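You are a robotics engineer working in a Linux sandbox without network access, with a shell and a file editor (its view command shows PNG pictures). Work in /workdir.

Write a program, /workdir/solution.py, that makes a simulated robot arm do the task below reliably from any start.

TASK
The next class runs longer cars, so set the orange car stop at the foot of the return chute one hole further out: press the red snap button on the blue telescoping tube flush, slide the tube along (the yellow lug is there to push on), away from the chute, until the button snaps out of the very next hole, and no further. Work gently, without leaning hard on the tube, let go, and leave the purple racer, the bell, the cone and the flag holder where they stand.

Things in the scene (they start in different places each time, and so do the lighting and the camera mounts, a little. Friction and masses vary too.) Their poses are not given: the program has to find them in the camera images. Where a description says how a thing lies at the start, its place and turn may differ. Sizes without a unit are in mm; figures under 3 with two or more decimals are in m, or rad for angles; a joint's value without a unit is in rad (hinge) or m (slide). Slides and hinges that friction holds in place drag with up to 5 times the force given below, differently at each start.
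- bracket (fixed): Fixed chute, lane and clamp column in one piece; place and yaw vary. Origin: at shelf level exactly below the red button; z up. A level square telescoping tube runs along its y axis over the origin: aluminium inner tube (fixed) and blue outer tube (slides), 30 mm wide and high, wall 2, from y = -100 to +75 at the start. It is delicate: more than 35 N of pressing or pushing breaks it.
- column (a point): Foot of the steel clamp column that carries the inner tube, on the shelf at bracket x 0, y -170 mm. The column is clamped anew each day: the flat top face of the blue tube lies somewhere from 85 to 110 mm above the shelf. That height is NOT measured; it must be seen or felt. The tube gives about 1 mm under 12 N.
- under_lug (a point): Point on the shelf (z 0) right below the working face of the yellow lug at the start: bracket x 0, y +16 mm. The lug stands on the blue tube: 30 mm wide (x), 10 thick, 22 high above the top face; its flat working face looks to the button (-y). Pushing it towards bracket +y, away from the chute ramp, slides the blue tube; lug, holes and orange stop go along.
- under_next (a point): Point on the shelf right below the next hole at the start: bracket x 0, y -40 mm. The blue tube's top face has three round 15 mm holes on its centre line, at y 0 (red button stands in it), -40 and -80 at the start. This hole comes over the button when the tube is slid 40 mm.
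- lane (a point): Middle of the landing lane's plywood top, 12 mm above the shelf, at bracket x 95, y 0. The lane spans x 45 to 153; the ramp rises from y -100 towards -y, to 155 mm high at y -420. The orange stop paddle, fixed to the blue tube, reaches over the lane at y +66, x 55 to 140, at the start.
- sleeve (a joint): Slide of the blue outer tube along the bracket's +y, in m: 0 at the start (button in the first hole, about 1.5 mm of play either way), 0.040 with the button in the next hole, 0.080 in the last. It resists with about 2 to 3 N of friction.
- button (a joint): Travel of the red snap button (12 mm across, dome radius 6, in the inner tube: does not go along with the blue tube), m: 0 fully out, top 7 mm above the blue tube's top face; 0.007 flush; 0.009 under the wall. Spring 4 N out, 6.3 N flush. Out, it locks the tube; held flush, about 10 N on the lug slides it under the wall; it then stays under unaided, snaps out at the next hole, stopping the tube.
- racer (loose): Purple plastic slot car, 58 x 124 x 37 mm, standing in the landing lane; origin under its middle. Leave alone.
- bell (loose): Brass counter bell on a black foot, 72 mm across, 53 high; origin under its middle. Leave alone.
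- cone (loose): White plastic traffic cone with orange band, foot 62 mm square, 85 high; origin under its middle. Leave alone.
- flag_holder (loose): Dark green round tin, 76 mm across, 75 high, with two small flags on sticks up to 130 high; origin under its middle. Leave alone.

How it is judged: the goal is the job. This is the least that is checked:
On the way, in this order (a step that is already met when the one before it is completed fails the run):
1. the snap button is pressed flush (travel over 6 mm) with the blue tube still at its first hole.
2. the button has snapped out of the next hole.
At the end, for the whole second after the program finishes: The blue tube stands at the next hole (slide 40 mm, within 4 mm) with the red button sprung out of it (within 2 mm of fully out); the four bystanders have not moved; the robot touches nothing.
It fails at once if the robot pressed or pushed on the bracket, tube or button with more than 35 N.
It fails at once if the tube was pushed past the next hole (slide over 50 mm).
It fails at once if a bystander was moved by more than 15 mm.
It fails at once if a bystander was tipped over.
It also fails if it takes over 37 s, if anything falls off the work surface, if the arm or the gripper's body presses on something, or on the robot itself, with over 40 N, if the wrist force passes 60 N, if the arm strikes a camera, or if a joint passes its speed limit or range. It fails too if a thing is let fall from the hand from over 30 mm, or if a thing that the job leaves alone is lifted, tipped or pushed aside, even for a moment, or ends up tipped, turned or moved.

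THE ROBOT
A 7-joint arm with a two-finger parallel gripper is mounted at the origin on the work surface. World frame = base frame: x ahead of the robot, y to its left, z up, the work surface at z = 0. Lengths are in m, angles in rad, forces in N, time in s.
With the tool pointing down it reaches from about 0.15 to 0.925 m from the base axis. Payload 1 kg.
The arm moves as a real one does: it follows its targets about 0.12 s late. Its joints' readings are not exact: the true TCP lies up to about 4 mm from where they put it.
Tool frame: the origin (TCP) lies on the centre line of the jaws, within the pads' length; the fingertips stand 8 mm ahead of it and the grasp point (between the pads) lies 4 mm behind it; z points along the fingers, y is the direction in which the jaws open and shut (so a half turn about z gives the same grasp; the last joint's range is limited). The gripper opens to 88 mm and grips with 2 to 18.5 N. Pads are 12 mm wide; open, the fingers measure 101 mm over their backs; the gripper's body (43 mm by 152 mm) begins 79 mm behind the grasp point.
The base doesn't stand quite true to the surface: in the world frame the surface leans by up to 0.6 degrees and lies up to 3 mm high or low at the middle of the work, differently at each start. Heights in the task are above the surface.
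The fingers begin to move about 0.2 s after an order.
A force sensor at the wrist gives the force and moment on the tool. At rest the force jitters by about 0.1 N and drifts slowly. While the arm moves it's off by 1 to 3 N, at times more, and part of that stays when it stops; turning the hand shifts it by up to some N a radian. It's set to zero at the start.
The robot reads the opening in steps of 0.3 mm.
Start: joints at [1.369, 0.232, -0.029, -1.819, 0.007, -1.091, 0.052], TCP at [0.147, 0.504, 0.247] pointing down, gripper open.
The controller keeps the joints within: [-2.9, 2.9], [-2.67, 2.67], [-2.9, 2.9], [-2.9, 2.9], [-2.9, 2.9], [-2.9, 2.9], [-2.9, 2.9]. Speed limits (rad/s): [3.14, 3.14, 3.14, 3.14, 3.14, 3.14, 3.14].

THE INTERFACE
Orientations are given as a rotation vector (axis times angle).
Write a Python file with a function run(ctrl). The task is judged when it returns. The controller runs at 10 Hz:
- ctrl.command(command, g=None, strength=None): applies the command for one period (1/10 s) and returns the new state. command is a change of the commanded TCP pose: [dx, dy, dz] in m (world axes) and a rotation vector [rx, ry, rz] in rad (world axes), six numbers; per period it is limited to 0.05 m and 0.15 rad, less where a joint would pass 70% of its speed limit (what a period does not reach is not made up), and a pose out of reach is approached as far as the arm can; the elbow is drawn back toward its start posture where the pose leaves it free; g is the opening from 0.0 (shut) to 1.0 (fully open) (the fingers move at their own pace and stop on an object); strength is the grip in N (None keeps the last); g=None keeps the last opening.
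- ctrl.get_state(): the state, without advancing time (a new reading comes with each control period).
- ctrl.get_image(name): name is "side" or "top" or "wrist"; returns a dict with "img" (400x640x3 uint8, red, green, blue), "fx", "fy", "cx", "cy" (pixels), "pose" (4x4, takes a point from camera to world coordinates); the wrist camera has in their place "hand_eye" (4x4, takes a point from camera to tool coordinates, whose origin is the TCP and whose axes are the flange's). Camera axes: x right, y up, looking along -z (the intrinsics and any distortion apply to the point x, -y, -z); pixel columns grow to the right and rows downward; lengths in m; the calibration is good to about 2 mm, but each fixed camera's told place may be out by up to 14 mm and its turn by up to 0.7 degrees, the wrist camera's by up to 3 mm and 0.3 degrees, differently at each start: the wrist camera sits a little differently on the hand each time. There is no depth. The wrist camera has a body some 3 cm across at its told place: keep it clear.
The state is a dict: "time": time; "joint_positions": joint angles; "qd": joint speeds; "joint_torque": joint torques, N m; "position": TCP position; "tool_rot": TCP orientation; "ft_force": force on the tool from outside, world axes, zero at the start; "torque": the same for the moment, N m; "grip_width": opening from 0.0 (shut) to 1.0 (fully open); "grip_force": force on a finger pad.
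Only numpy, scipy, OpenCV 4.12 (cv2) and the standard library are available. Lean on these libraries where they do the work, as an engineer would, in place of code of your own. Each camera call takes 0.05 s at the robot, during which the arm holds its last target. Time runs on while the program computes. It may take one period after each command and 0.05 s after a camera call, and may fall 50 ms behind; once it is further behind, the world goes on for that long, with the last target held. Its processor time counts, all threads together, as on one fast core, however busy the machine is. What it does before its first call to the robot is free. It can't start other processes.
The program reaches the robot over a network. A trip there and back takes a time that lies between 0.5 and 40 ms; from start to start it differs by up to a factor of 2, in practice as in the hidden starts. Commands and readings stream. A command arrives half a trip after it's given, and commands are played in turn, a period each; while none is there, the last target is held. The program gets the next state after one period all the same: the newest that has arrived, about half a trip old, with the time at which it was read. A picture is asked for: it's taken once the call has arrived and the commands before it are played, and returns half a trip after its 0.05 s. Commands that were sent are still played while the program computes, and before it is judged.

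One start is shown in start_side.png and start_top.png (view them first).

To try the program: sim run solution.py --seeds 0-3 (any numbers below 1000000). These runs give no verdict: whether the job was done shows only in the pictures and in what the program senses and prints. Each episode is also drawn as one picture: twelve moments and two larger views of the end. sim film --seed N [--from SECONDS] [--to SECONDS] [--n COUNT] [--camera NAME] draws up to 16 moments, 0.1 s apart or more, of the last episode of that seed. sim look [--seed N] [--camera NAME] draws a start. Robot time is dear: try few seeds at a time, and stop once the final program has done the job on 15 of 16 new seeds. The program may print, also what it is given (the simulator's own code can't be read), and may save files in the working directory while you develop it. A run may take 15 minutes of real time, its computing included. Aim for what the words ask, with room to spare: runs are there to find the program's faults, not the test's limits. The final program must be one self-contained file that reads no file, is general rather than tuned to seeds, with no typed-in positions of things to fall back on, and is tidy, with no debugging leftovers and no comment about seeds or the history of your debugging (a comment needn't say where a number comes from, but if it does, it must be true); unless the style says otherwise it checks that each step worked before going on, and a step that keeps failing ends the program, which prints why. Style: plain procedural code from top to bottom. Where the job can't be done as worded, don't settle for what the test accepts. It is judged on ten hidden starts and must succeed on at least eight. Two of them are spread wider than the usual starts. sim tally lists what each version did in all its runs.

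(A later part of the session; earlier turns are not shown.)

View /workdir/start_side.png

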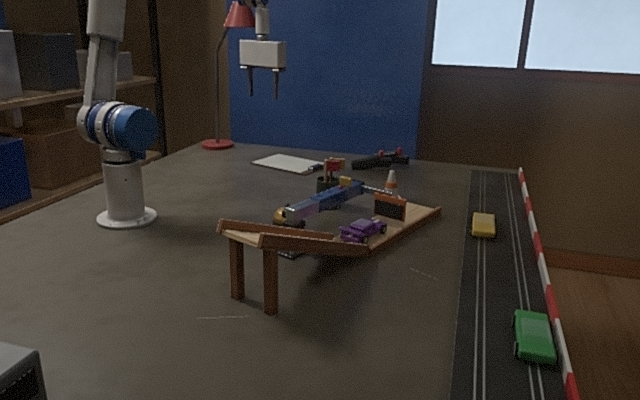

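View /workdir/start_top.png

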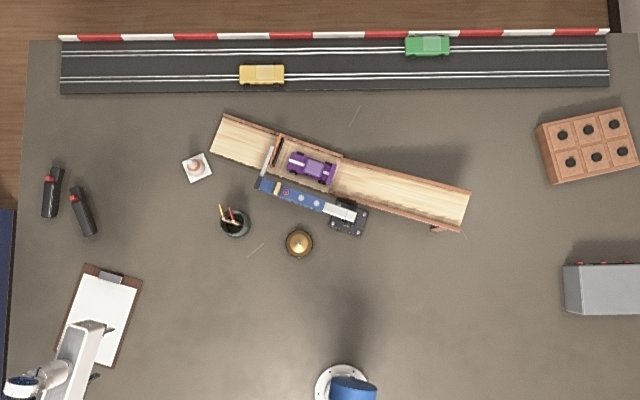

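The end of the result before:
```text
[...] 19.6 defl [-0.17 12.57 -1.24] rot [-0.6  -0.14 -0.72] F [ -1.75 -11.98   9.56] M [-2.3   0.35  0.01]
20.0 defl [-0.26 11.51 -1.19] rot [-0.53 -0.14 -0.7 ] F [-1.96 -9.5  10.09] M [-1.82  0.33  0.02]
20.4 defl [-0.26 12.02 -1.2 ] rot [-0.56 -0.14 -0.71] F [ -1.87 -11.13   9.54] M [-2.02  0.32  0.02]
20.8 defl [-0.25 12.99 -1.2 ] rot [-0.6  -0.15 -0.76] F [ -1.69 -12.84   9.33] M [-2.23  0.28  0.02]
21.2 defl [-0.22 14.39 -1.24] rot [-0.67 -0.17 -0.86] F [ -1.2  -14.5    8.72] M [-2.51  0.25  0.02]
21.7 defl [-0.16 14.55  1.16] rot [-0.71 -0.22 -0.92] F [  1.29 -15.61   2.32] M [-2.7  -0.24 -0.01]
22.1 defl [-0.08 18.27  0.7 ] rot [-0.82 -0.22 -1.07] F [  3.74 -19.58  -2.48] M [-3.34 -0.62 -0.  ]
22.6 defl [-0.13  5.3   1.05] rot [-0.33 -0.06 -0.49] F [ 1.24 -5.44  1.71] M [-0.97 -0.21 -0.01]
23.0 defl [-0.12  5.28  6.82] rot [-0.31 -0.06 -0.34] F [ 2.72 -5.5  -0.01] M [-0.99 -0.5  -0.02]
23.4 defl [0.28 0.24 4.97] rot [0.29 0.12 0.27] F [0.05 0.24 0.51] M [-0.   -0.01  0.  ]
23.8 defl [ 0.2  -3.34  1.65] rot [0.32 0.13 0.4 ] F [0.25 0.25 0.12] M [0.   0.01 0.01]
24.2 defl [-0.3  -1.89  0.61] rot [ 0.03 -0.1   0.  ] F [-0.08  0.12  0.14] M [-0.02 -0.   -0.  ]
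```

```bash
cd /workdir; cat > solution.py <<'E'
"""Set the car stop one hole further out.

The tube is found in the top picture, then measured with the wrist camera from
several turns of the hand, which also calibrates the camera's mount. With the
jaws slightly apart along the tube, the rear finger presses the button and the
back of the front finger pushes the lug. The hand leans, so that one edge of
the rear fingertip dips into the hole and holds the button a little below flush
while the front fingertip rests on the top face as a depth stop.

Units are m, rad, N and s. The tube frame has its origin in the blue top face
at the button, with y along the slide and z up.
"""
import itertools

import cv2
import numpy as np
from scipy.optimize import least_squares
from scipy.spatial.transform import Rotation

UP = np.array([0.0, 0.0, 1.0])
PERIOD = 0.1
LAST_START = 23.0           # a later attempt would not end in time

# The tube.
FACE_HEIGHT = 0.0975        # middle of the top face's range of heights
TUBE_LENGTH, TUBE_WIDTH = 0.175, 0.030
PITCH = 0.040
LUG_Y = 0.016
BUTTON_HEIGHT = 0.007
PLAY = 0.003                # the tube is at a hole within this much
# Centres of the outlines of the button and the two empty holes at the start.
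MARKS = np.array([[0, 0, 0.0013], [0, -PITCH, -0.001], [0, -2 * PITCH, -0.001]])

# The hand.
FULL_OPENING, OPENING, GRIP = 0.088, 0.007, 18.5
FINGER = 0.0065             # thickness of a finger
LEAN_BACK, LEAN_ASIDE = np.radians(8), np.radians(22)
# Middle of the rear fingertip's low edge, in the tool frame.
EDGE = np.array([0.006, (OPENING + FINGER) / 2, 0.008])
# Where that edge is along the tube when the front finger meets the lug at slide 0.
EDGE_AT_LUG = LUG_Y - (OPENING + 1.5 * FINGER) * np.cos(LEAN_BACK)

SURVEY_HEIGHT = 0.20        # TCP above the work surface
HOVER = 0.055               # TCP above the top face
PRESS_FORCE = 8.5
STOP_FORCE = 4.0            # rise over the sliding drag that shows the tube has locked
MAX_FORCE = 28.0


# Geometry.

def pose_matrix(rotvec, position=(0, 0, 0)):
    pose = np.eye(4)
    pose[:3, :3] = Rotation.from_rotvec(rotvec).as_matrix()
    pose[:3, 3] = position
    return pose


def transform(pose, points):
    return np.asarray(points) @ pose[:3, :3].T + pose[:3, 3]


def tool_pose(state):
    return pose_matrix(state["tool_rot"], state["position"])


def hand_down(along, turn=0.0):
    """Tool pointing down, its jaws opening along the given direction, then turned."""
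    yaw = np.arctan2(-along[0], along[1]) + turn
    return Rotation.from_euler("xz", [np.pi, yaw])


def project(view, camera, points):
    x, y, z = transform(np.linalg.inv(camera), points).T
    return np.c_[view["cx"] - view["fx"] * x / z, view["cy"] + view["fy"] * y / z]


def on_plane(view, camera, pixels, height):
    u, v = np.reshape(pixels, (-1, 2)).T
    rays = np.c_[(u - view["cx"]) / view["fx"], (view["cy"] - v) / view["fy"], -np.ones_like(u)]
    rays = rays @ camera[:3, :3].T
    return camera[:3, 3] + rays * ((height - camera[2, 3]) / rays[:, 2:])


# Free motion.

def command(ctrl, shift=(0, 0, 0), turn=(0, 0, 0), opening=None):
    g = None if opening is None else opening / FULL_OPENING
    return ctrl.command(np.r_[shift, turn], g, GRIP)


def wait(ctrl, periods):
    return [command(ctrl) for _ in range(periods)]


def move(ctrl, position, rotation, opening=None):
    """Go smoothly from rest in free space to a TCP pose, and settle there."""
    state = ctrl.get_state()
    shift = position - state["position"]
    turn = (rotation * Rotation.from_rotvec(state["tool_rot"]).inv()).as_rotvec()
    seconds = max(np.linalg.norm(shift) / 0.3, np.linalg.norm(turn) / 0.92, 0.8)
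    phase = np.linspace(0, np.pi, int(np.ceil(seconds / PERIOD)) + 1)
    for share in np.diff(-np.cos(phase) / 2):
        command(ctrl, shift * share, turn * share, opening)
    wait(ctrl, 4)


# Seeing.

def colour_maps(image):
    """How blue and how red each pixel is, whatever its brightness."""
    r, g, b = cv2.split(cv2.GaussianBlur(image.astype(np.float32), (0, 0), 0.8))
    level = np.maximum(np.maximum(r, g), b) + 10
    blue = np.minimum(b - r, 3 * (g - r)) / level
    red = (r - np.maximum(g, b) - 2 * np.abs(g - b)) / level
    return blue, red


def find_tube(view):
    """Middle and axis of the best blue bar of the tube's size in the top picture."""
    cell = 0.004
    xs, ys = np.meshgrid(np.arange(0.2, 0.9, cell), np.arange(-0.5, 0.5, cell))
    grid = np.c_[xs.ravel(), ys.ravel(), np.full(xs.size, FACE_HEIGHT)]
    pixels = project(view, view["pose"], grid).reshape(*xs.shape, 2).astype(np.float32)
    blue = cv2.remap(np.clip(colour_maps(view["img"])[0], 0, 0.3), pixels, None, cv2.INTER_LINEAR)
    dx, dy = np.meshgrid(*[np.arange(-25, 26) * cell] * 2)
    best = (0.0, None, None)
    for angle in np.radians(np.arange(0, 180, 5)):
        axis = np.array([np.cos(angle), np.sin(angle), 0.0])
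        inside = np.abs(dx * axis[0] + dy * axis[1]) < TUBE_LENGTH / 2
        across = np.abs(dx * axis[1] - dy * axis[0])
        bar = inside & (across < TUBE_WIDTH / 2)
        sides = inside & ~bar & (across < 1.2 * TUBE_WIDTH)
        score = cv2.filter2D(blue, -1, bar / bar.sum() - sides / sides.sum())
        if score.max() > best[0]:
            best = (score.max(), grid[score.argmax()], axis)
    if best[0] < 0.03:
        raise RuntimeError("the blue tube is not in the top picture")
    return best[1:]


def round_blobs(masks):
    """Pixel centres of round patches of about a hole's size; earlier masks take precedence."""
    centres = []
    for mask in masks:
        contours, _ = cv2.findContours(mask.astype(np.uint8), cv2.RETR_LIST, cv2.CHAIN_APPROX_NONE)
        for contour in contours:
            radius = cv2.minEnclosingCircle(contour)[1]
            is_outer = cv2.contourArea(contour, True) < 0
            if not (is_outer and 7 < radius < 22):
                continue
            hull = cv2.moments(cv2.convexHull(contour))
            if hull["m00"] > 0.75 * np.pi * radius ** 2:
                centre = np.array([hull["m10"], hull["m01"]]) / hull["m00"]
                if all(np.linalg.norm(centre - other) > radius for other in centres):
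                    centres.append(centre)
    return np.reshape(centres, (-1, 2))


def look(ctrl):
    """A wrist picture with the tool's pose and the candidate buttons and holes."""
    view = dict(ctrl.get_image("wrist"))
    view["tool"] = tool_pose(ctrl.get_state())
    blue, red = colour_maps(view["img"])
    view["buttons"] = round_blobs(red > level for level in (0.2, 0.1, 0.35))
    view["holes"] = round_blobs(blue < level for level in (0.2, 0.13, 0.3, 0.07))
    return view


def pick_marks(view):
    """Pixels of a button and two holes in a row at the hole pitch, or None."""
    camera = view["tool"] @ view["hand_eye"]
    best, least = None, 0.003
    for button in view["buttons"]:
        for holes in itertools.permutations(view["holes"], 2):
            pixels = np.array([button, *holes])
            a, b, c = on_plane(view, camera, pixels, FACE_HEIGHT)
            kink = np.linalg.norm(b - (a + c) / 2)
            if kink < least and abs(np.linalg.norm(c - a) / (2 * PITCH) - 1) < 0.15:
                best, least = pixels, kink
    return best


def survey(ctrl, position, along, turns):
    """A view of the marks from the first of the hand's turns that shows them."""
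    for turn in turns:
        move(ctrl, position, hand_down(along, turn))
        view = look(ctrl)
        view["marks"] = pick_marks(view)
        if view["marks"] is not None:
            return view
    raise RuntimeError("the button and holes are not in the wrist pictures")


def fit_tube(views):
    """The tube's pose and the camera mount that explain the marks in all views."""
    first = views[0]
    button, _, last = on_plane(first, first["tool"] @ first["hand_eye"], first["marks"], FACE_HEIGHT)
    yaw = np.arctan2(last[0] - button[0], button[1] - last[1])

    def unpack(p):
        tube = pose_matrix(UP * p[3], p[:3]) @ pose_matrix([p[4], 0, 0])
        return tube, first["hand_eye"] @ pose_matrix(p[5:8], p[8:11])

    def misses(p):
        tube, mount = unpack(p)
        marks = transform(tube, MARKS)
        return np.ravel([project(v, v["tool"] @ mount, marks) - v["marks"] for v in views])

    def residuals(p):
        return np.r_[misses(p) / 0.5, p[4] / 0.007, p[5:8] / 0.004, p[8:11] / 0.002]

    fit = least_squares(residuals, np.r_[button, yaw, np.zeros(7)], x_scale=0.01).x
    if np.abs(misses(fit)).max() > 4:
        raise RuntimeError("the wrist pictures disagree about where the tube is")
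    return unpack(fit)


def read_tube(view, tube, mount):
    """The slide shown by a view, and whether the whole button shows in a hole."""
    camera = np.linalg.inv(tube) @ view["tool"] @ mount
    buttons = on_plane(view, camera, view["buttons"], MARKS[0, 2])
    holes = on_plane(view, camera, view["holes"], MARKS[1, 2])
    button_shows = bool(np.any(np.linalg.norm(buttons[:, :2], axis=1) < PLAY))
    ys = holes[(np.abs(holes[:, 0]) < PLAY) & (np.abs(holes[:, 1]) < 2.2 * PITCH), 1]
    if button_shows:
        ys = ys[np.abs(ys) > PITCH / 4]
    # The outer two holes show, unless the button stands in the first one.
    for rear, front in itertools.combinations(np.sort(ys), 2):
        if abs(front - rear - 2 * PITCH) < PLAY:
            return (rear + front) / 2 + PITCH, button_shows
    if button_shows and np.any(np.abs(ys + 2 * PITCH) < 2 * PLAY):
        return ys.min() + 2 * PITCH, button_shows
    raise RuntimeError("the tube's holes cannot be made out")


# Contact work: the pressing edge's place and the force are in the tube frame.

def sense(state, tube, zero):
    edge = transform(np.linalg.inv(tube) @ tool_pose(state), EDGE)
    return edge, (state["ft_force"] - zero) @ tube[:3, :3]


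def advance(ctrl, tube, zero, step):
    return sense(command(ctrl, tube[:3, :3] @ step), tube, zero)


def steer(error, force):
    """Step that closes a position error while giving way to a force."""
    return np.clip(0.3 * error + 0.00006 * force, -0.001, 0.001)


def approach(ctrl, tube, y):
    """Lean the hand over the tube, clear of the lug's top; return the force at rest."""
    lean = Rotation.from_euler("yx", [LEAN_ASIDE, LEAN_BACK])
    hand = Rotation.from_matrix(tube[:3, :3]) * lean * hand_down([0, 1, 0])
    move(ctrl, transform(tube, [0, y - 0.002, 0.029]) - hand.apply(EDGE), hand)
    return np.mean([state["ft_force"] for state in wait(ctrl, 2)], axis=0)


def press(ctrl, tube, zero, y):
    """Come down until the front finger rests; return the travel since the first touch."""
    edge, force = sense(ctrl.get_state(), tube, zero)
    touch = edge[2]
    for _ in range(70):
        if force[2] > PRESS_FORCE or edge[2] < -0.010:
            break
        if force[2] < 2.5:
            touch = edge[2]
            speed = 0.0015 if edge[2] > 0.014 else 0.0008
        else:
            speed = 0.0007 if touch - edge[2] < 0.006 else 0.0003
        goal = y - 0.002 if edge[2] > 0.017 else y
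        step = [steer(-edge[0], force[0]), steer(goal - edge[1], force[1]), -speed]
        edge, force = advance(ctrl, tube, zero, step)
    return touch - edge[2] if force[2] > PRESS_FORCE else None


def push(ctrl, tube, zero):
    """Push the lug to the next hole; return whether the tube was felt to lock there."""
    edge, force = sense(ctrl.get_state(), tube, zero)
    clear_height = edge[2] + 0.005
    drag = []
    for _ in range(90):
        slide = edge[1] - EDGE_AT_LUG
        if np.linalg.norm(force) > MAX_FORCE or slide > PITCH + 0.005:
            break
        if slide < PITCH - 0.008 or not drag:
            drag.append(-force[1])
        if slide > PITCH - PLAY and -force[1] > np.median(drag[-6:]) + STOP_FORCE:
            return True
        if slide < 0.011:
            rise = steer(0, force[2] - PRESS_FORCE)
        else:
            rise = steer(clear_height - edge[2], 2 * force[2])
        speed = 0.0013 if slide < PITCH - 0.007 else 0.0007
        edge, force = advance(ctrl, tube, zero, [steer(-edge[0], force[0]), speed, rise])
    return False


def let_go(ctrl, tube, zero):
    """Take the load off the lug, then rise clear of it."""
    edge, force = sense(ctrl.get_state(), tube, zero)
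    for _ in range(15):
        if force[1] > -2:
            break
        edge, force = advance(ctrl, tube, zero, [steer(-edge[0], force[0]), -0.002, steer(0, force[2])])
    for rise in (0.001, 0.003, 0.006, 0.008, 0.007, 0.004):
        advance(ctrl, tube, zero, [0, -0.0003, rise])
    wait(ctrl, 2)


def set_stop(ctrl):
    middle, along = find_tube(ctrl.get_image("top"))
    above = np.r_[middle[:2] - 0.01 * along[:2], SURVEY_HEIGHT]
    views = [survey(ctrl, above, along, side * np.array([1.2, 0.8, 1.5])) for side in (1, -1)]
    tube, mount = fit_tube(views)
    along = tube[:3, 1]
    hover = transform(tube, UP * HOVER)
    command(ctrl, opening=OPENING)
    views.append(survey(ctrl, hover, along, (0, 0.3, -0.3)))
    tube, mount = fit_tube(views)

    slide = 0.0
    while ctrl.get_state()["time"] < LAST_START:
        y = EDGE_AT_LUG - 0.001 + max(slide - PLAY, 0)
        zero = approach(ctrl, tube, y)
        travel = press(ctrl, tube, zero, y)
        locked = False
        if travel is None:
            trouble = "the fingers did not find the top face"
        elif slide < PLAY and travel < BUTTON_HEIGHT:
            trouble = f"the button went down only {travel * 1000:.1f} mm"
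        else:
            locked = push(ctrl, tube, zero)
            trouble = "the button did not snap out of the next hole"
        let_go(ctrl, tube, zero)
        move(ctrl, hover, hand_down(along))
        slide, button_shows = read_tube(look(ctrl), tube, mount)
        print(f"travel {travel}, locked {locked}")
        if button_shows and abs(slide - PITCH) < PLAY:
            return slide
        print(f"{trouble}; the slide is {slide * 1000:.1f} mm")
        if slide > PITCH:
            raise RuntimeError("the tube must not be pushed any further")
    raise RuntimeError("no time is left for another attempt")


def run(ctrl):
    try:
        slide = set_stop(ctrl)
        print(f"Done: the button is out of the next hole, at a slide of {slide * 1000:.1f} mm.")
    except RuntimeError as error:
        print(f"Stopped: {error}.")
E
cat >> wrap.txt <<'E'
import os
_adv=advance
TR=[]
def advance(ctrl,tube,zero,step):
    e,f=_adv(ctrl,tube,zero,step)
    if VERB: print(round(ctrl.get_state()['time'],1),(e*1e3).round(1),f.round(1))
    TR.append(np.r_[e*1e3,f])
    return e,f
_push=push
def push(ctrl,tube,zero):
    if SNAP: ctrl.get_image('wrist')
    n=len(TR); r=_push(ctrl,tube,zero); a=np.array(TR[n:]); p=np.array(TR[:n])
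    u=a[a[:,1]<11]; m=a[(a[:,1]>20)&(a[:,1]<32)]
    on=p[p[:,5]>2.5]
    print('press: touch z %.1f bottom %.1f maxFx %.1f Fy %.1f | unlock peak Fy %.1f at %.1f, Fz %.1f..%.1f | drag %.1f | end y %.1f Fy %.1f | max|F| %.1f max|x| %.1f'%(on[0,2],p[-1,2],on[abs(on[:,3]).argmax(),3],on[abs(on[:,4]).argmax(),4],-u[:,4].min(),u[u[:,4].argmin(),1],u[:,5].min(),u[:,5].max(),-np.median(m[:,4]) if len(m) else 0,a[-1,1],-a[-1,4],np.linalg.norm(a[:,3:],axis=1).max(),abs(a[:,0]).max()))
    return r
_fit=fit_tube
def fit_tube(views):
    t,m=_fit(views)
    if len(views)>2: print('tube',t[:3,3].round(4),'yaw',np.degrees(np.arctan2(t[1,0],t[0,0])).round(1),'mount',((m-views[0]['hand_eye'])[:3,3]*1e3).round(1),'miss',max(abs(project(v,v['tool']@m,transform(t,MARKS))-v['marks']).max() for v in views).round(2))
    return t,m
E
(cat solution.py wrap.txt; echo "VERB=1;SNAP=1") > dev.py; sim run dev.py --seeds 0
```

```text
seed 0: ran (22.23 s, 0.17 s of it while the program computed)
  peaks (forces smoothed over 0.04 s; joint_speed as a share of its limit): {'wrist_N': 14.72, 'joint_speed': 0.42}
  printed:
    tube [0.5005 0.0581 0.1113] yaw 16.5 mount [ 2.  -1.8 -0. ] miss 0.52
    9.4 [-0.  -3.5 29. ] [ 0.  -0.  -0.1]
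    9.5 [ 0.2 -3.6 28.3] [-0.1 -0.2  0.1]
    9.6 [ 0.9 -3.8 27.1] [ 0.1 -0.1  0.1]
    9.7 [ 0.8 -3.8 25.5] [-0.2 -0.2  0.2]
    9.8 [ 0.2 -3.7 23.8] [-0.2  0.2  0. ]
    9.9 [-0.2 -3.6 22.2] [-0.2 -0.  -0.1]
    10.0 [-0.5 -3.6 20.6] [-0.5  0.2 -0.3]
    10.1 [-0.5 -3.5 19.1] [-0.   0.2 -0.1]
    10.2 [-0.4 -3.5 17.6] [-0.1  0.5  0. ]
    10.3 [-0.3 -3.5 16. ] [-0.2  0.1 -0.2]
    10.4 [-0.2 -3.5 14.5] [-0.2 -0.2 -0.1]
    10.5 [-0.1 -3.1 13. ] [0.3 0.3 0. ]
    10.6 [-0.1 -2.7 11.6] [-0.2 -0.1 -0. ]
    10.7 [-0.1 -2.3 10.5] [ 0.2 -0.1  0.3]
    10.8 [-0.  -2.   9.7] [-0.2  0.1  0.2]
    10.9 [ 0.  -1.7  8.9] [-0.2  0.   0.1]
    11.0 [ 0.  -1.4  8.1] [ 0.   0.2 -0. ]
    11.1 [ 0.1 -1.2  7.3] [ 0.1  0.1 -0.2]
    11.2 [ 0.1 -1.1  6.5] [-0.4  0.3 -0.1]
    11.3 [ 0.1 -0.9  5.7] [-0.2  0.1 -0. ]
    11.4 [ 0.1 -1.   4.9] [-0.3  0.1 -0.1]
    11.5 [-0.  -1.3  4.1] [-0.2  0.1 -0.4]
    11.6 [-0.  -1.4  3.5] [-0.3  0.7  1.6]
    11.7 [ 0.  -1.4  3.1] [-0.7  0.7  3.6]
    11.8 [ 0.  -1.5  2.3] [-0.8  0.9  3.8]
    11.9 [ 0.  -1.5  1.5] [-0.9  1.1  4.2]
    12.0 [-0.  -1.5  0.6] [-0.4  1.4  4.2]
    12.1 [-0.  -1.5 -0.2] [-0.2  1.2  4.5]
    12.2 [-0.  -1.5 -0.9] [-0.3  1.4  4.7]
    12.3 [-0.1 -1.5 -1.6] [-0.4  1.5  5. ]
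    12.4 [-0.1 -1.5 -2.3] [-0.2  1.6  5.2]
    12.5 [-0.  -1.5 -3. ] [-0.4  1.8  5.6]
    12.6 [-0.  -1.5 -3.6] [-0.2  1.7  5.6]
    12.7 [-0.  -1.5 -4. ] [-0.6  1.3  5.8]
    12.8 [-0.  -1.5 -4.3] [-0.4  1.3  6. ]
    12.9 [-0.  -1.5 -4.5] [-0.4  1.3  6. ]
    13.0 [-0.  -1.5 -4.8] [-0.3  1.1  6.3]
    13.1 [-0.  -1.5 -5.1] [-0.1  1.2  6.2]
    13.2 [-0.  -1.5 -5.4] [-0.3  1.3  6.4]
    13.3 [-0.  -1.5 -5.6] [-0.4  1.2  6.6]
    13.4 [-0.  -1.5 -5.8] [-0.6  1.2  7.3]
    13.5 [-0.  -1.5 -5.9] [-0.7  1.3  7.9]
    13.6 [-0.  -1.5 -6. ] [-1.   1.3  8.6]
    13.7 [-0.  -1.5 -6.1] [-0.9  1.   9.6]
    13.8 [-0.  -1.4 -6.2] [-0.9  0.5 10. ]
    13.9 [-0.1 -1.4 -6.3] [-0.8 -0.1 10.7]
    14.0 [-0.1 -1.4 -6.3] [-0.6 -1.3 11.2]
    14.1 [-0.1 -1.3 -6.3] [-0.5 -2.9 11.1]
    14.2 [-0.1 -1.2 -6.2] [-0.3 -4.4 10.7]
    14.3 [-0.1 -1.  -6.1] [-0.3 -5.7 10.1]
    14.4 [-0.1 -0.8 -6.1] [-0.  -7.   9.4]
    14.5 [-0.1 -0.6 -6. ] [-0.  -8.4  9.1]
    14.6 [-0.1 -0.4 -5.9] [-0.  -9.8  8.7]
    14.7 [-0.1 -0.2 -5.9] [  0.  -11.2   8.3]
    14.8 [-0.2  0.6 -5.9] [  0.  -10.2   8.3]
    14.9 [-0.2  3.5 -6. ] [ 0.2 -6.8  8.6]
    15.0 [-0.2  4.6 -6. ] [-0.  -8.7  8.4]
    15.1 [-0.2  4.9 -5.9] [ -0.1 -10.2   8.4]
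    15.2 [-0.2  5.  -5.9] [  0.2 -11.8   8.3]
    15.3 [-0.2  5.5 -5.9] [ -0.2 -12.2   8.1]
    15.4 [-0.2  6.9 -5.9] [  0.1 -10.3   8.4]
    15.5 [-0.3  9.3 -6. ] [-0.3 -9.1  8.6]
    15.6 [-0.3 11.3 -6. ] [ 0.1 -8.7  8.8]
    15.7 [-0.3 12.8 -6. ] [ 0.2 -8.3  8.7]
    15.8 [-0.3 14.2 -5.8] [-0.3 -7.9  6.5]
    15.9 [-0.3 15.7 -5.6] [-0.4 -7.8  4.4]
    16.0 [-0.3 17.2 -5.3] [ 0.2 -8.3  1.9]
    16.1 [-0.3 18.6 -5. ] [ 0.8 -8.1 -0.9]
    16.2 [-0.4 20.1 -4.7] [ 1.  -8.3 -3.5]
    16.3 [-0.4 21.6 -4.5] [ 1.4 -8.4 -6. ]
    16.4 [-0.4 23.  -4.2] [ 0.9 -8.3 -7.3]
    16.5 [-0.4 24.3 -4.1] [ 1.3 -8.2 -8.1]
    16.6 [-0.4 25.6 -4.1] [ 1.3 -8.2 -8.2]
    16.7 [-0.5 26.9 -4.1] [ 1.  -8.1 -8. ]
    16.8 [-0.5 28.1 -4.2] [ 0.9 -8.3 -7.7]
    16.9 [-0.5 29.4 -4.2] [ 0.2 -8.5 -7.5]
    17.0 [-0.5 30.8 -4.2] [-0.2 -8.1 -6.6]
    17.1 [-0.4 35.6 -3.8] [ 0.3 -0.6 -0.3]
    17.2 [-0.2 38.5 -2.9] [-1.  -4.8 -4.2]
    17.3 [-0.1 41.2 -1.7] [-0.9 -4.7 -4.8]
    17.4 [-0.  41.6 -1.2] [-2. -8. -8.]
    17.5 [-0.  41.7 -1.2] [-2.1 -9.  -7.8]
    17.6 [ 0.  41.8 -1.3] [-2.4 -9.8 -7.1]
    17.7 [ 0.  41.9 -1.5] [ -3.1 -10.7  -5.1]
    17.8 [ 0.  41.9 -1.7] [ -3.  -10.8  -3.4]
    17.9 [ 0.  42.  -1.9] [ -3.2 -11.5  -1.8]
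    18.0 [-0.  42.  -1.9] [ -2.9 -12.1  -1. ]
    18.1 [-0.  42.1 -2. ] [ -2.9 -12.8  -0.1]
    press: touch z 3.1 bottom -6.0 maxFx -1.0 Fy 1.8 | unlock peak Fy 12.2 at 5.5, Fz 8.1..11.2 | drag 8.3 | end y 42.1 Fy 12.8 | max|F| 14.7 max|x| 0.5
    18.2 [-0.  42.1 -2.1] [ -2.6 -12.9  -0.2]
    18.3 [-0.  42.1 -2. ] [ -2.4 -12.1  -0. ]
    18.4 [ 0.  42.1 -2.1] [ -2.2 -10.2  -0.1]
    18.5 [ 0.  42.  -2.1] [-2.1 -8.1  0.1]
    18.6 [ 0.1 41.9 -2.1] [-2.1 -5.8  0. ]
    18.7 [ 0.1 41.8 -2.1] [-1.6 -3.8 -0. ]
    18.8 [ 0.1 41.6 -2.1] [-1.  -1.5 -0.6]
    18.9 [ 0.5 41.1 -1.9] [ 0.2 -0.  -0. ]
    19.0 [ 0.8 40.2 -1.3] [-0.2 -0.1 -0.2]
    19.1 [ 0.4 39.5  0.1] [-0.3 -0.1 -0.3]
    19.2 [ 0.3 38.9  4.9] [-0.7  0.5 -0.1]
    19.3 [ 0.5 38.1 12.3] [-0.3 -0.1 -1.1]
    19.4 [ 0.7 37.  19.8] [-0.1  0.4 -0.2]
    travel 0.009481367389859198, locked True
    Done: the button is out of the next hole, at a slide of 41.5 mm.
    d/log_13130.pk
seed 0 drawn, picture: /workdir/pics/film_3_0.png
1 run
```

```bash
cd /workdir; python3 - <<'E'
s=open('solution.py').read()
s=s.replace('''    clear_height = edge[2] + 0.005
''','')
s=s.replace('''        if slide < 0.011:
            rise = steer(0, force[2] - PRESS_FORCE)
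        else:
            rise = steer(clear_height - edge[2], 2 * force[2])
        speed = 0.0013 if slide < PITCH - 0.007 else 0.0007
''','''        rise = steer(0, force[2] - (PRESS_FORCE if slide < UNDER_WALL else REST_FORCE))
        speed = 0.0013 if slide < PITCH - 0.012 else 0.0007
''')
s=s.replace("if slide < PITCH - 0.008 or not drag","if slide < PITCH - 0.010 or not drag")
s=s.replace("PRESS_FORCE = 8.5\n","PRESS_FORCE = 8.5           # more than the button's spring can give\nREST_FORCE = 1.0            # on the top face, once the button is under the wall\n")
s=s.replace("PLAY = 0.003 ","UNDER_WALL = 0.010          # slide from which the wall holds the button down\nPLAY = 0.003 ")
open('solution.py','w').write(s)
import cv2,numpy as np,pickle
L=pickle.load(open('d/log_13130.pk','rb'))
I=[l[1]['img'][:,:,::-1] for l in L if l[0]=='wrist']
cv2.imwrite('m.png',np.vstack([np.hstack(I[-2:]),np.hstack([cv2.resize(I[-2][225:325,240:400],None,fx=4,fy=4,interpolation=cv2.INTER_CUBIC),cv2.resize(I[-1][185:285,240:400],None,fx=4,fy=4,interpolation=cv2.INTER_CUBIC)])]))
E
```

View /workdir/m.png

View /workdir/pics/film_3_0.png

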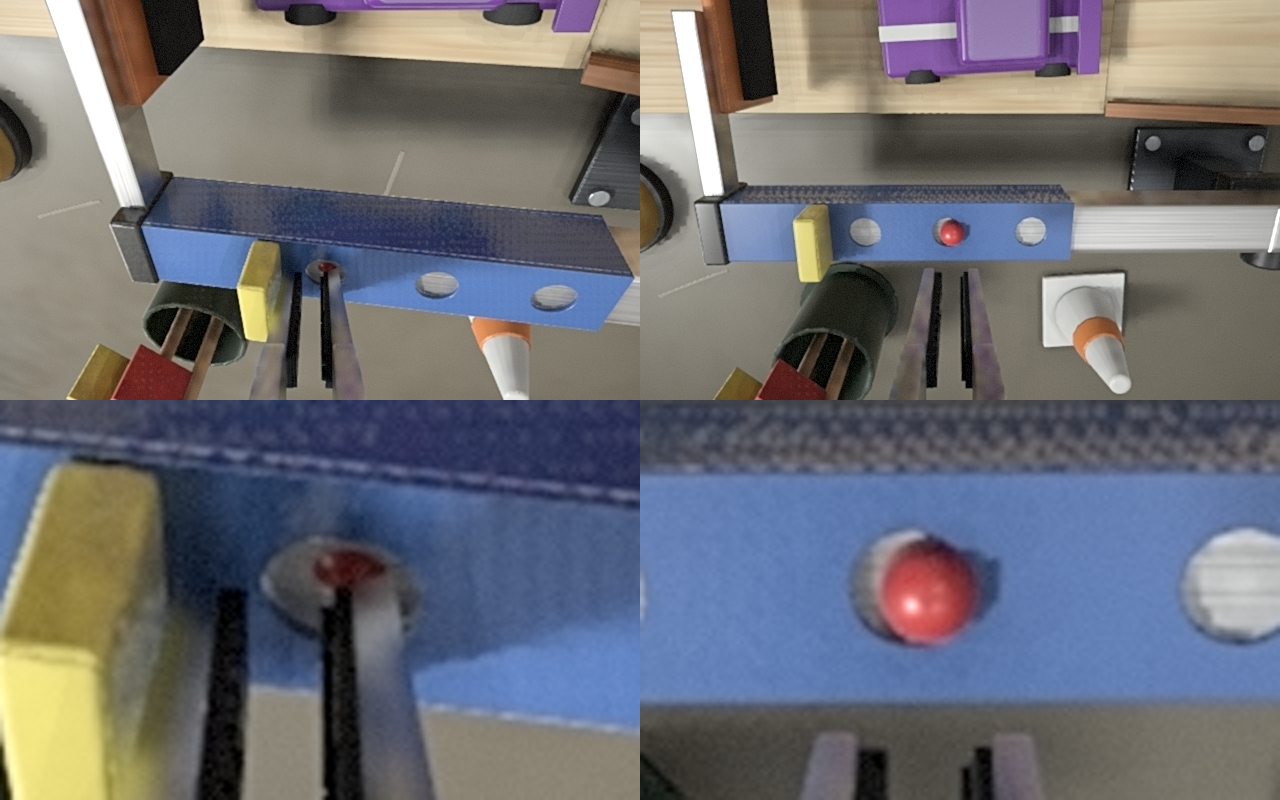

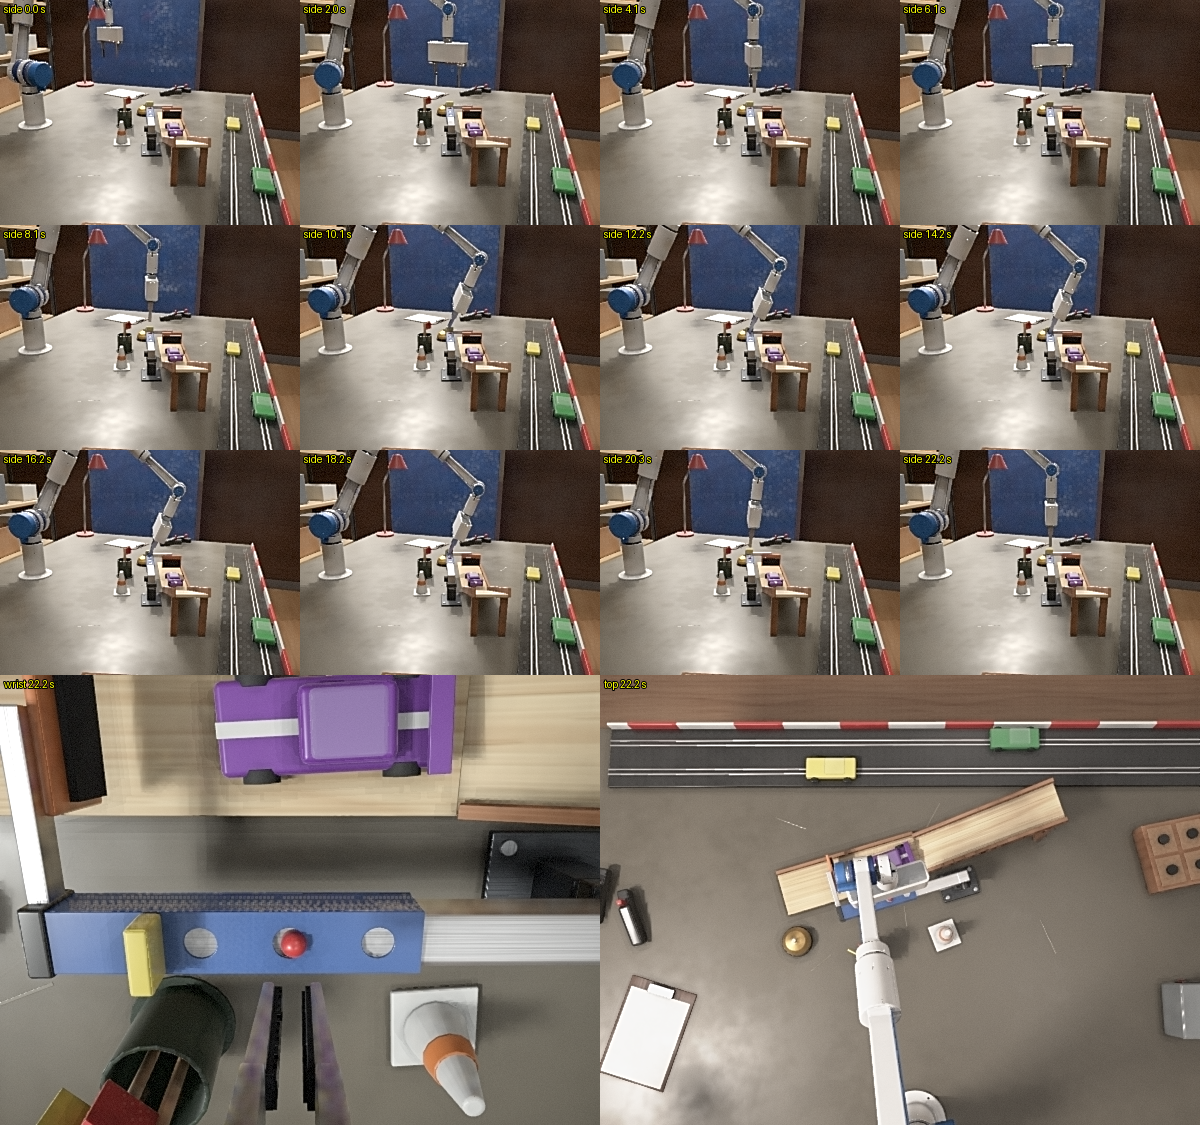

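```bash
cd /workdir; (cat solution.py wrap.txt; echo "VERB=0;SNAP=1") > dev.py; sim run dev.py --seeds 1-5
```

```text
seed 1: ran (22.6 s, 0.11 s of it while the program computed)
  peaks (forces smoothed over 0.04 s; joint_speed as a share of its limit): {'wrist_N': 15.2, 'joint_speed': 0.42}
  printed:
    tube [0.5953 0.0745 0.0952] yaw -5.6 mount [1.  0.9 0. ] miss 0.44
    press: touch z 3.1 bottom -6.0 maxFx -1.4 Fy 1.9 | unlock peak Fy 11.8 at 5.1, Fz 8.0..10.8 | drag 7.3 | end y 42.0 Fy 11.8 | max|F| 15.5 max|x| 0.4
    travel 0.00943706476353187, locked True
    Done: the button is out of the next hole, at a slide of 41.5 mm.
    d/log_38219.pk
seed 2: ran (23.56 s, 0.1 s of it while the program computed)
  peaks (forces smoothed over 0.04 s; joint_speed as a share of its limit): {'wrist_N': 17.05, 'joint_speed': 0.42}
  printed:
    tube [0.5558 0.0553 0.1015] yaw -8.4 mount [ 2.8 -1.8  0. ] miss 0.46
    press: touch z 4.8 bottom -4.5 maxFx -1.3 Fy 1.5 | unlock peak Fy 13.3 at 5.2, Fz 8.8..11.0 | drag 9.6 | end y 41.8 Fy 13.9 | max|F| 16.7 max|x| 0.7
    travel 0.009791132689793864, locked True
    Done: the button is out of the next hole, at a slide of 41.6 mm.
    d/log_65407.pk
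seed 3: ran (22.63 s, 0.24 s of it while the program computed)
  peaks (forces smoothed over 0.04 s; joint_speed as a share of its limit): {'wrist_N': 15.11, 'joint_speed': 0.43}
  printed:
    tube [ 0.4685 -0.0099  0.0887] yaw -5.2 mount [ 0.  -0.7  0. ] miss 0.59
    press: touch z 1.2 bottom -7.0 maxFx -0.9 Fy 0.5 | unlock peak Fy 11.6 at 5.6, Fz 8.9..11.1 | drag 8.0 | end y 42.5 Fy 12.5 | max|F| 15.2 max|x| 0.6
    travel 0.008767743941634003, locked True
    Done: the button is out of the next hole, at a slide of 41.7 mm.
    d/log_92523.pk
seed 4: ran (22.5 s, 0.1 s of it while the program computed)
  peaks (forces smoothed over 0.04 s; joint_speed as a share of its limit): {'wrist_N': 15.64, 'joint_speed': 0.42}
  printed:
    tube [0.5984 0.0048 0.1025] yaw -14.3 mount [ 0.4 -1.1  0. ] miss 0.4
    press: touch z 5.4 bottom -2.5 maxFx -1.0 Fy -1.3 | unlock peak Fy 12.6 at 5.8, Fz 8.3..11.2 | drag 8.3 | end y 42.3 Fy 12.9 | max|F| 16.0 max|x| 0.3
    travel 0.00849801780461977, locked True
    Done: the button is out of the next hole, at a slide of 41.9 mm.
    d/log_13110.pk
seed 5: ran (23.59 s, 0.09 s of it while the program computed)
  peaks (forces smoothed over 0.04 s; joint_speed as a share of its limit): {'wrist_N': 18.86, 'joint_speed': 0.43}
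  printed:
    tube [0.4809 0.1326 0.0877] yaw 19.0 mount [-1.3 -1.2  0. ] miss 0.85
    press: touch z 4.6 bottom -4.3 maxFx -0.9 Fy 1.6 | unlock peak Fy 16.5 at 5.9, Fz 8.1..11.4 | drag 12.9 | end y 42.5 Fy 17.8 | max|F| 18.7 max|x| 0.8
    travel 0.009345603527165194, locked True
    Done: the button is out of the next hole, at a slide of 42.1 mm.
    d/log_16013.pk
seed 1 drawn, picture: /workdir/pics/film_8_1.png
seed 2 drawn, picture: /workdir/pics/film_8_2.png
seed 3 drawn, picture: /workdir/pics/film_8_3.png
seed 4 drawn, picture: /workdir/pics/film_8_4.png
seed 5 drawn, picture: /workdir/pics/film_8_5.png
5 run
```

```bash
cd /workdir; cat > mont.py <<'E'
import cv2,numpy as np,pickle,sys
rows=[]
for n in sys.argv[1:]:
    L=pickle.load(open(f'd/log_{n}.pk','rb'))
    I=[l[1]['img'][:,:,::-1] for l in L if l[0]=='wrist']
    r=lambda a:cv2.resize(a,(400,250),interpolation=cv2.INTER_CUBIC)
    rows.append(np.hstack([r(I[0]),r(I[1]),r(I[-2][235:310,265:385]),r(I[-1][150:300,200:440])]))
cv2.imwrite('m.png',np.vstack(rows))
E
python3 mont.py 38219 65407 92523 13110 16013
```

View /workdir/m.png

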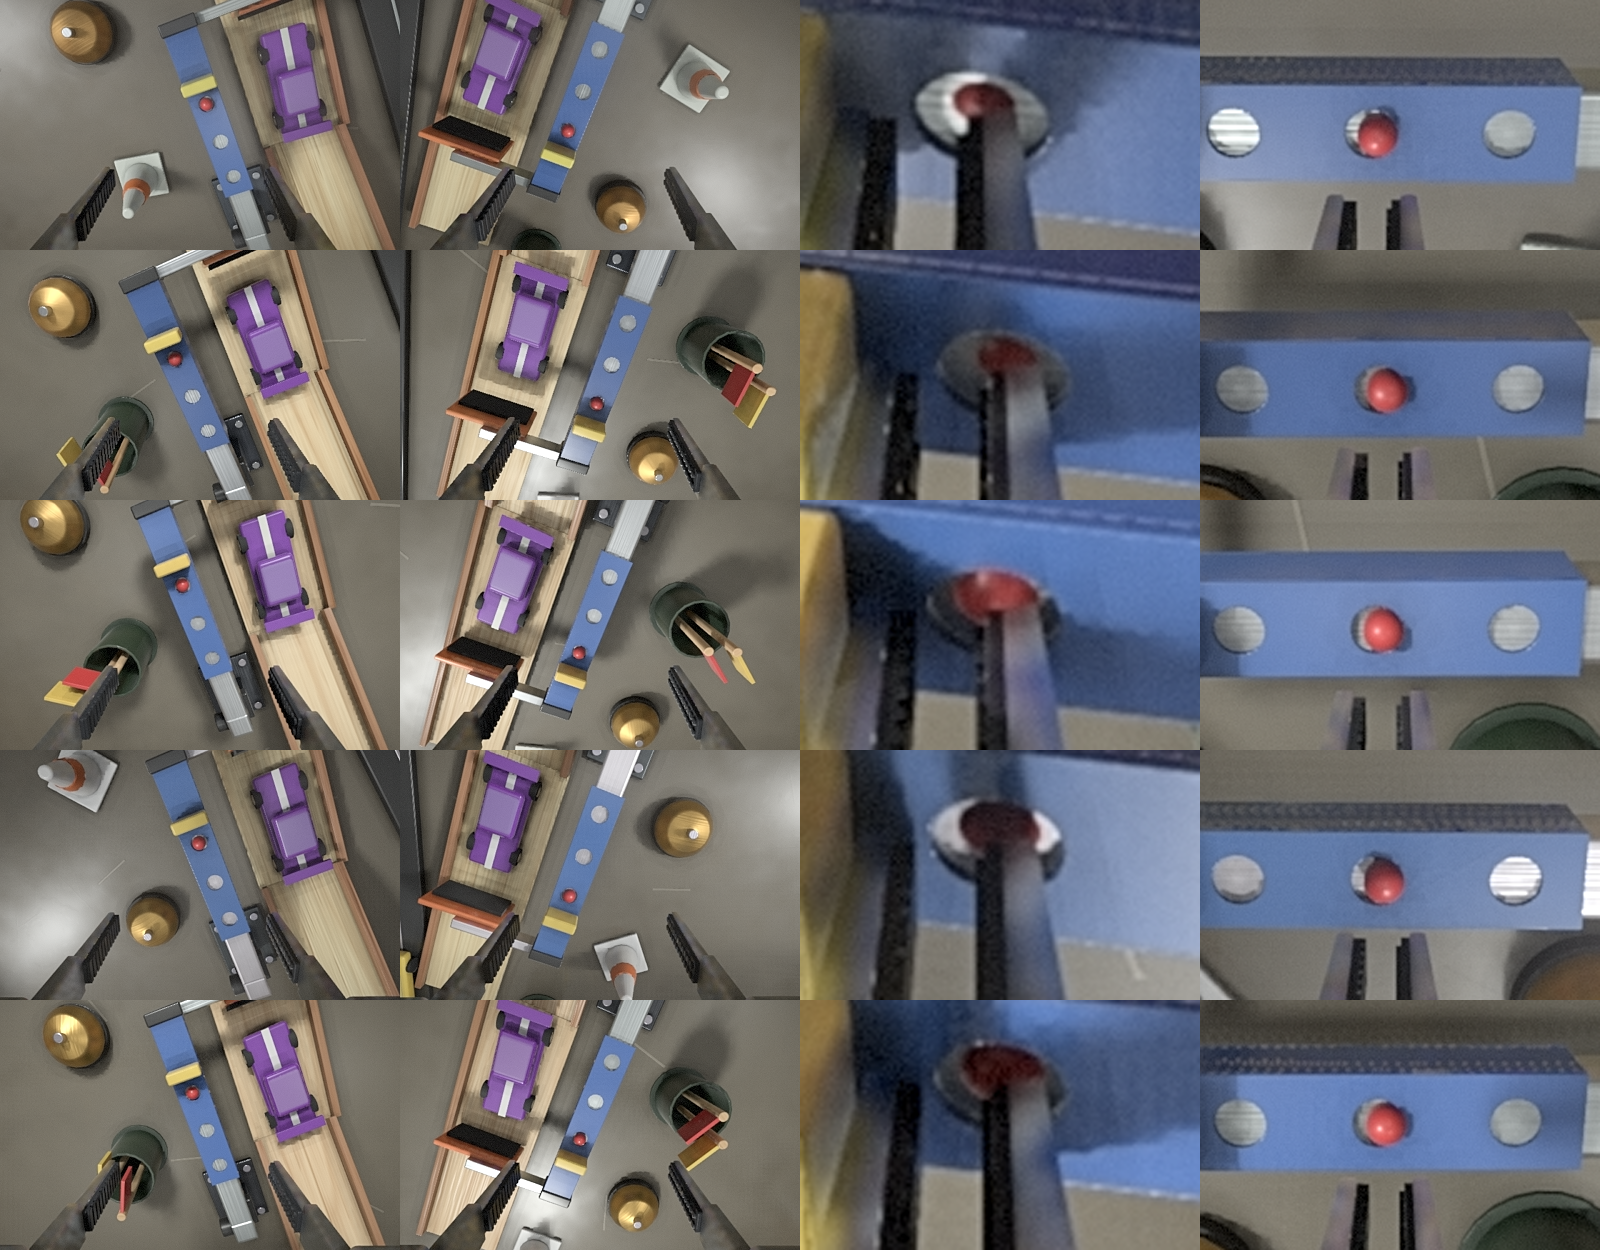

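```bash
cd /workdir; python3 - <<'E'
s=open('solution.py').read()
def rep(a,b):
    global s
    assert a in s,a
    s=s.replace(a,b)
rep("LAST_START = 23.0","LAST_START = 21.0")
rep("EDGE = np.array([0.006,","EDGE = np.array([0.005,")
rep("def move(ctrl, position, rotation, opening=None)","def move(ctrl, position, rotation)")
rep("turn * share, opening)","turn * share)")
rep("edge[2] < -0.010","edge[2] < -0.013")
rep('''    """Come down until the front finger rests; return the travel since the first touch."""
''','''    """Come down until the front finger rests; return the travel since the first touch.

    The fingers keep back from the lug until they are below its top. The result
    is None if they find nothing to rest on.
    """
''')
rep('''    """Push the lug to the next hole; return whether the tube was felt to lock there."""
''','''    """Push the lug until the tube locks at the next hole; return how the push ended."""
''')
rep('''        if np.linalg.norm(force) > MAX_FORCE or slide > PITCH + 0.005:
            break
''','''        if np.linalg.norm(force) > MAX_FORCE:
            return "the push took too much force"
        if slide > PITCH + 0.005:
            return "no lock was felt at the next hole"
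''')
rep("            return True\n",'            return "the tube was felt to lock"\n')
rep("    return False\n",'    return "the push made too little headway"\n')
a=s.index("    slide = 0.0\n"); 
s=s[:a]+'''    slide = 0.0
    while ctrl.get_state()["time"] < LAST_START:
        y = slide + EDGE_AT_LUG - LUG_GAP
        zero = approach(ctrl, tube, y)
        travel = press(ctrl, tube, zero, y)
        if travel is None:
            outcome = "the fingers did not find the top face"
        elif slide < PLAY and travel < BUTTON_HEIGHT:
            outcome = f"the button went down only {travel * 1000:.1f} mm"
        else:
            outcome = f"pressed {travel * 1000:.1f} mm, then " + push(ctrl, tube, zero)
        let_go(ctrl, tube, zero)
        move(ctrl, hover, hand_down(along))
        slide, button_shows = read_tube(look(ctrl), tube, mount)
        print(f"Attempt: {outcome}; the picture shows a slide of {slide * 1000:.1f} mm.")
        if button_shows and abs(slide - PITCH) < PLAY:
            return
        if slide > PITCH:
            raise RuntimeError("the button is not seen in the next hole, and the tube must go no further")
    raise RuntimeError("no time is left for another attempt")


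def run(ctrl):
    try:
        set_stop(ctrl)
        print("Done: the button is out of the next hole.")
    except RuntimeError as error:
        print(f"Stopped: {error}.")
'''
rep("PRESS_FORCE = 8.5 ","LUG_GAP = 0.001             # between front finger and lug during the press\nPRESS_FORCE = 8.5 ")
rep("def set_stop(ctrl):\n","# The job.\n\ndef set_stop(ctrl):\n    \"\"\"Measure the tube, then press, push, let go and look until it stands at the next hole.\"\"\"\n")
open('solution.py','w').write(s)
E
rm -f pics/look_*; for s in $(seq 100 135); do sim look --seed $s --camera top | awk '{print $2}'; done > looks.txt
python3 - <<'E'
import cv2,numpy as np,pickle
src=open('/workdir/solution.py').read().replace("return best[1:]","return best")
S={};exec(src,S)
v=dict(pickle.load(open('/workdir/d/scout.pk','rb'))[0][1]);out=[]
for f in open('/workdir/looks.txt').read().split():
    im=cv2.imread(f);v['img']=im[:,:,::-1].copy()
    sc,c,a=S['find_tube'](v)
    p=S['project'](v,v['pose'],np.array([c-a*.12,c+a*.12,c])).astype(int)
    for q in p[:2]:cv2.circle(im,tuple(map(int,q)),3,(0,255,0),-1)
    x,y=p[2];t=cv2.resize(im[y-40:y+40,x-65:x+65],None,fx=2,fy=2)
    cv2.putText(t,'%.2f'%sc,(5,150),0,.7,(0,255,255),2);out.append(t)
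cv2.imwrite('/workdir/m.png',np.vstack([np.hstack(out[i:i+6]) for i in range(0,36,6)]))
E
(cat solution.py wrap.txt; cat <<'E'
VERB=0;SNAP=0
_p2=push; N=[0]
def push(ctrl,tube,zero):
    global PITCH, MAX_FORCE
    N[0]+=1
    MAX_FORCE=13 if N[0]==1 else 28
    return _p2(ctrl,tube,zero)
E
) > dev.py; sim run dev.py --seeds 5
```

View /workdir/m.png

```text
seed 5: ran (32.34 s, 0.14 s of it while the program computed)
  peaks (forces smoothed over 0.04 s; joint_speed as a share of its limit): {'wrist_N': 19.07, 'joint_speed': 0.43}
  printed:
    tube [0.4809 0.1326 0.0877] yaw 19.0 mount [-1.3 -1.2  0. ] miss 0.85
    press: touch z 5.3 bottom -4.0 maxFx -1.1 Fy 1.6 | unlock peak Fy 9.8 at -0.5, Fz 9.7..11.8 | drag 0.0 | end y -0.5 Fy 9.8 | max|F| 13.8 max|x| 0.1
    Attempt: pressed 9.6 mm, then the push took too much force; the picture shows a slide of 0.4 mm.
    press: touch z 5.3 bottom -3.9 maxFx 2.3 Fy -10.5 | unlock peak Fy 17.3 at 6.1, Fz 8.0..11.7 | drag 12.7 | end y 42.5 Fy 16.8 | max|F| 19.3 max|x| 0.7
    Attempt: pressed 9.6 mm, then the tube was felt to lock; the picture shows a slide of 42.1 mm.
    Done: the button is out of the next hole.
    d/log_16013.pk
seed 5 drawn, picture: /workdir/pics/film_9_5.png
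1 run
```

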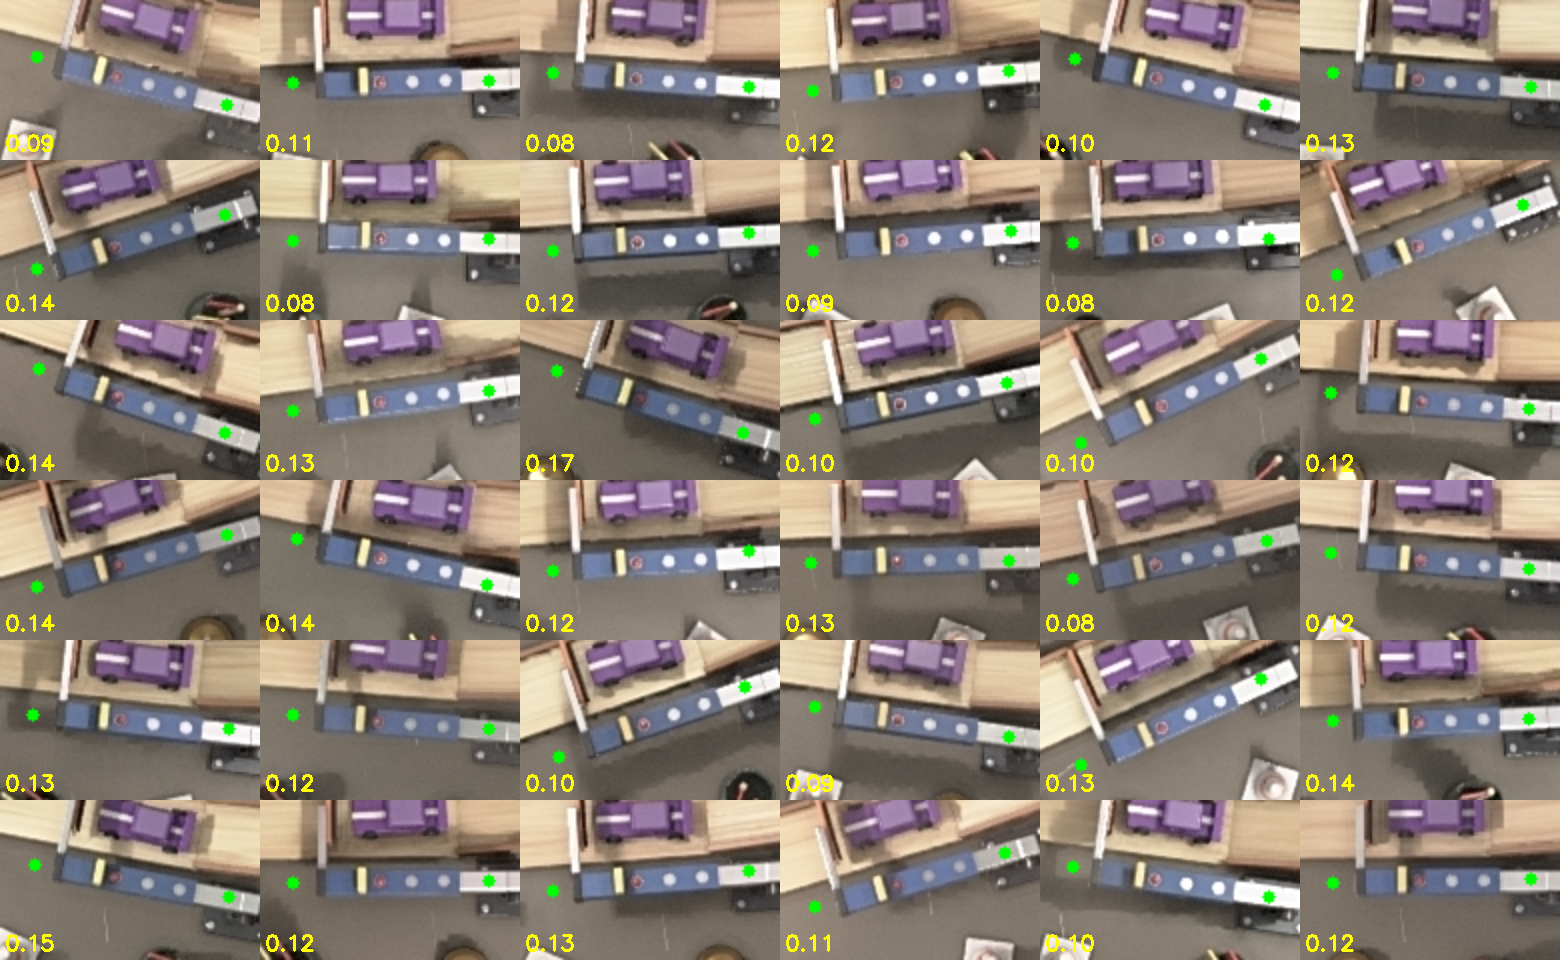

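```bash
cd /workdir; sed -i 's/if best\[0\] < 0.03:/if best[0] < 0.02:/' solution.py; python3 - <<'E'
import cv2,numpy as np,pickle,glob,solution as S
rng=np.random.default_rng(0)
def view(l,f):
    class C:
        get_image=lambda a,b:dict(l[1],img=np.clip(f(l[1]['img'].astype(float)),0,255).astype(np.uint8))
        get_state=lambda a:l[2]
    v=S.look(C());v['marks']=S.pick_marks(v);return v
F={'id':lambda a:a,'dark':lambda a:a*.35+rng.normal(0,3,a.shape),'bright':lambda a:a*1.6,'warm':lambda a:a*[1.12,1,.85],'cool':lambda a:a*[.87,1,1.13],'haze':lambda a:a*.55+100}
for p in sorted(glob.glob('d/log_*')):
    W=[l for l in pickle.load(open(p,'rb')) if l[0]=='wrist'];o=[]
    for k,f in F.items():
        try:
            V=[view(l,f) for l in W[:3]]
            assert all(v['marks'] is not None for v in V),'nomarks'
            t,m=S.fit_tube(V)
            if k=='id':
                t0=t
                def off(v):
                    c=np.linalg.inv(t)@v['tool']@m
                    b=S.on_plane(v,c,v['buttons'],.0013);h=S.on_plane(v,c,v['holes'],-.001);h=h[(abs(h[:,0])<.003)&(abs(h[:,1])>.02)&(abs(h[:,1])<.09)]
                    return b[np.linalg.norm(b,axis=1).argmin(),0]-h[:,0].mean()
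                o.append('dh %.1f'%(-(off(view(W[-1],f))-off(V[2]))/0.41*1e3))
            s,b=S.read_tube(view(W[-1],f),t,m)
            o.append('%s %.1f/%.1f%s'%(k,np.linalg.norm((t-t0)[:2,3])*1e3,s*1e3,'' if b else '!'))
        except Exception as e:o.append(f'{k} FAIL {e}')
    print(p,' | '.join(o))
E
```

```text
d/log_13110.pk dh 1.9 | id 0.0/41.9 | dark 0.2/41.9 | bright 0.1/41.9 | warm FAIL nomarks | cool 0.1/41.7 | haze 0.3/41.8
d/log_13130.pk dh 0.0 | id 0.0/41.5 | dark 0.1/41.6 | bright 0.0/41.3 | warm 0.2/41.7 | cool 0.1/41.6 | haze 0.1/41.9
d/log_16013.pk dh -0.2 | id 0.0/42.1 | dark 0.1/42.1 | bright 0.1/41.9 | warm 0.1/42.1 | cool 0.1/42.1 | haze 0.1/42.3
d/log_38219.pk dh 1.8 | id 0.0/41.5 | dark 0.1/41.4 | bright 0.0/41.4 | warm FAIL the tube's holes cannot be made out | cool 0.2/41.3 | haze 0.3/41.3
d/log_65407.pk dh -0.1 | id 0.0/41.6 | dark FAIL the tube's holes cannot be made out | bright 0.1/41.6 | warm 0.1/41.6 | cool 0.0/41.6 | haze 0.1/41.8
d/log_92523.pk dh -1.0 | id 0.0/41.7 | dark 0.1/42.1 | bright 0.2/41.5 | warm 0.1/42.0 | cool 0.2/41.7 | haze 0.1/41.9
```

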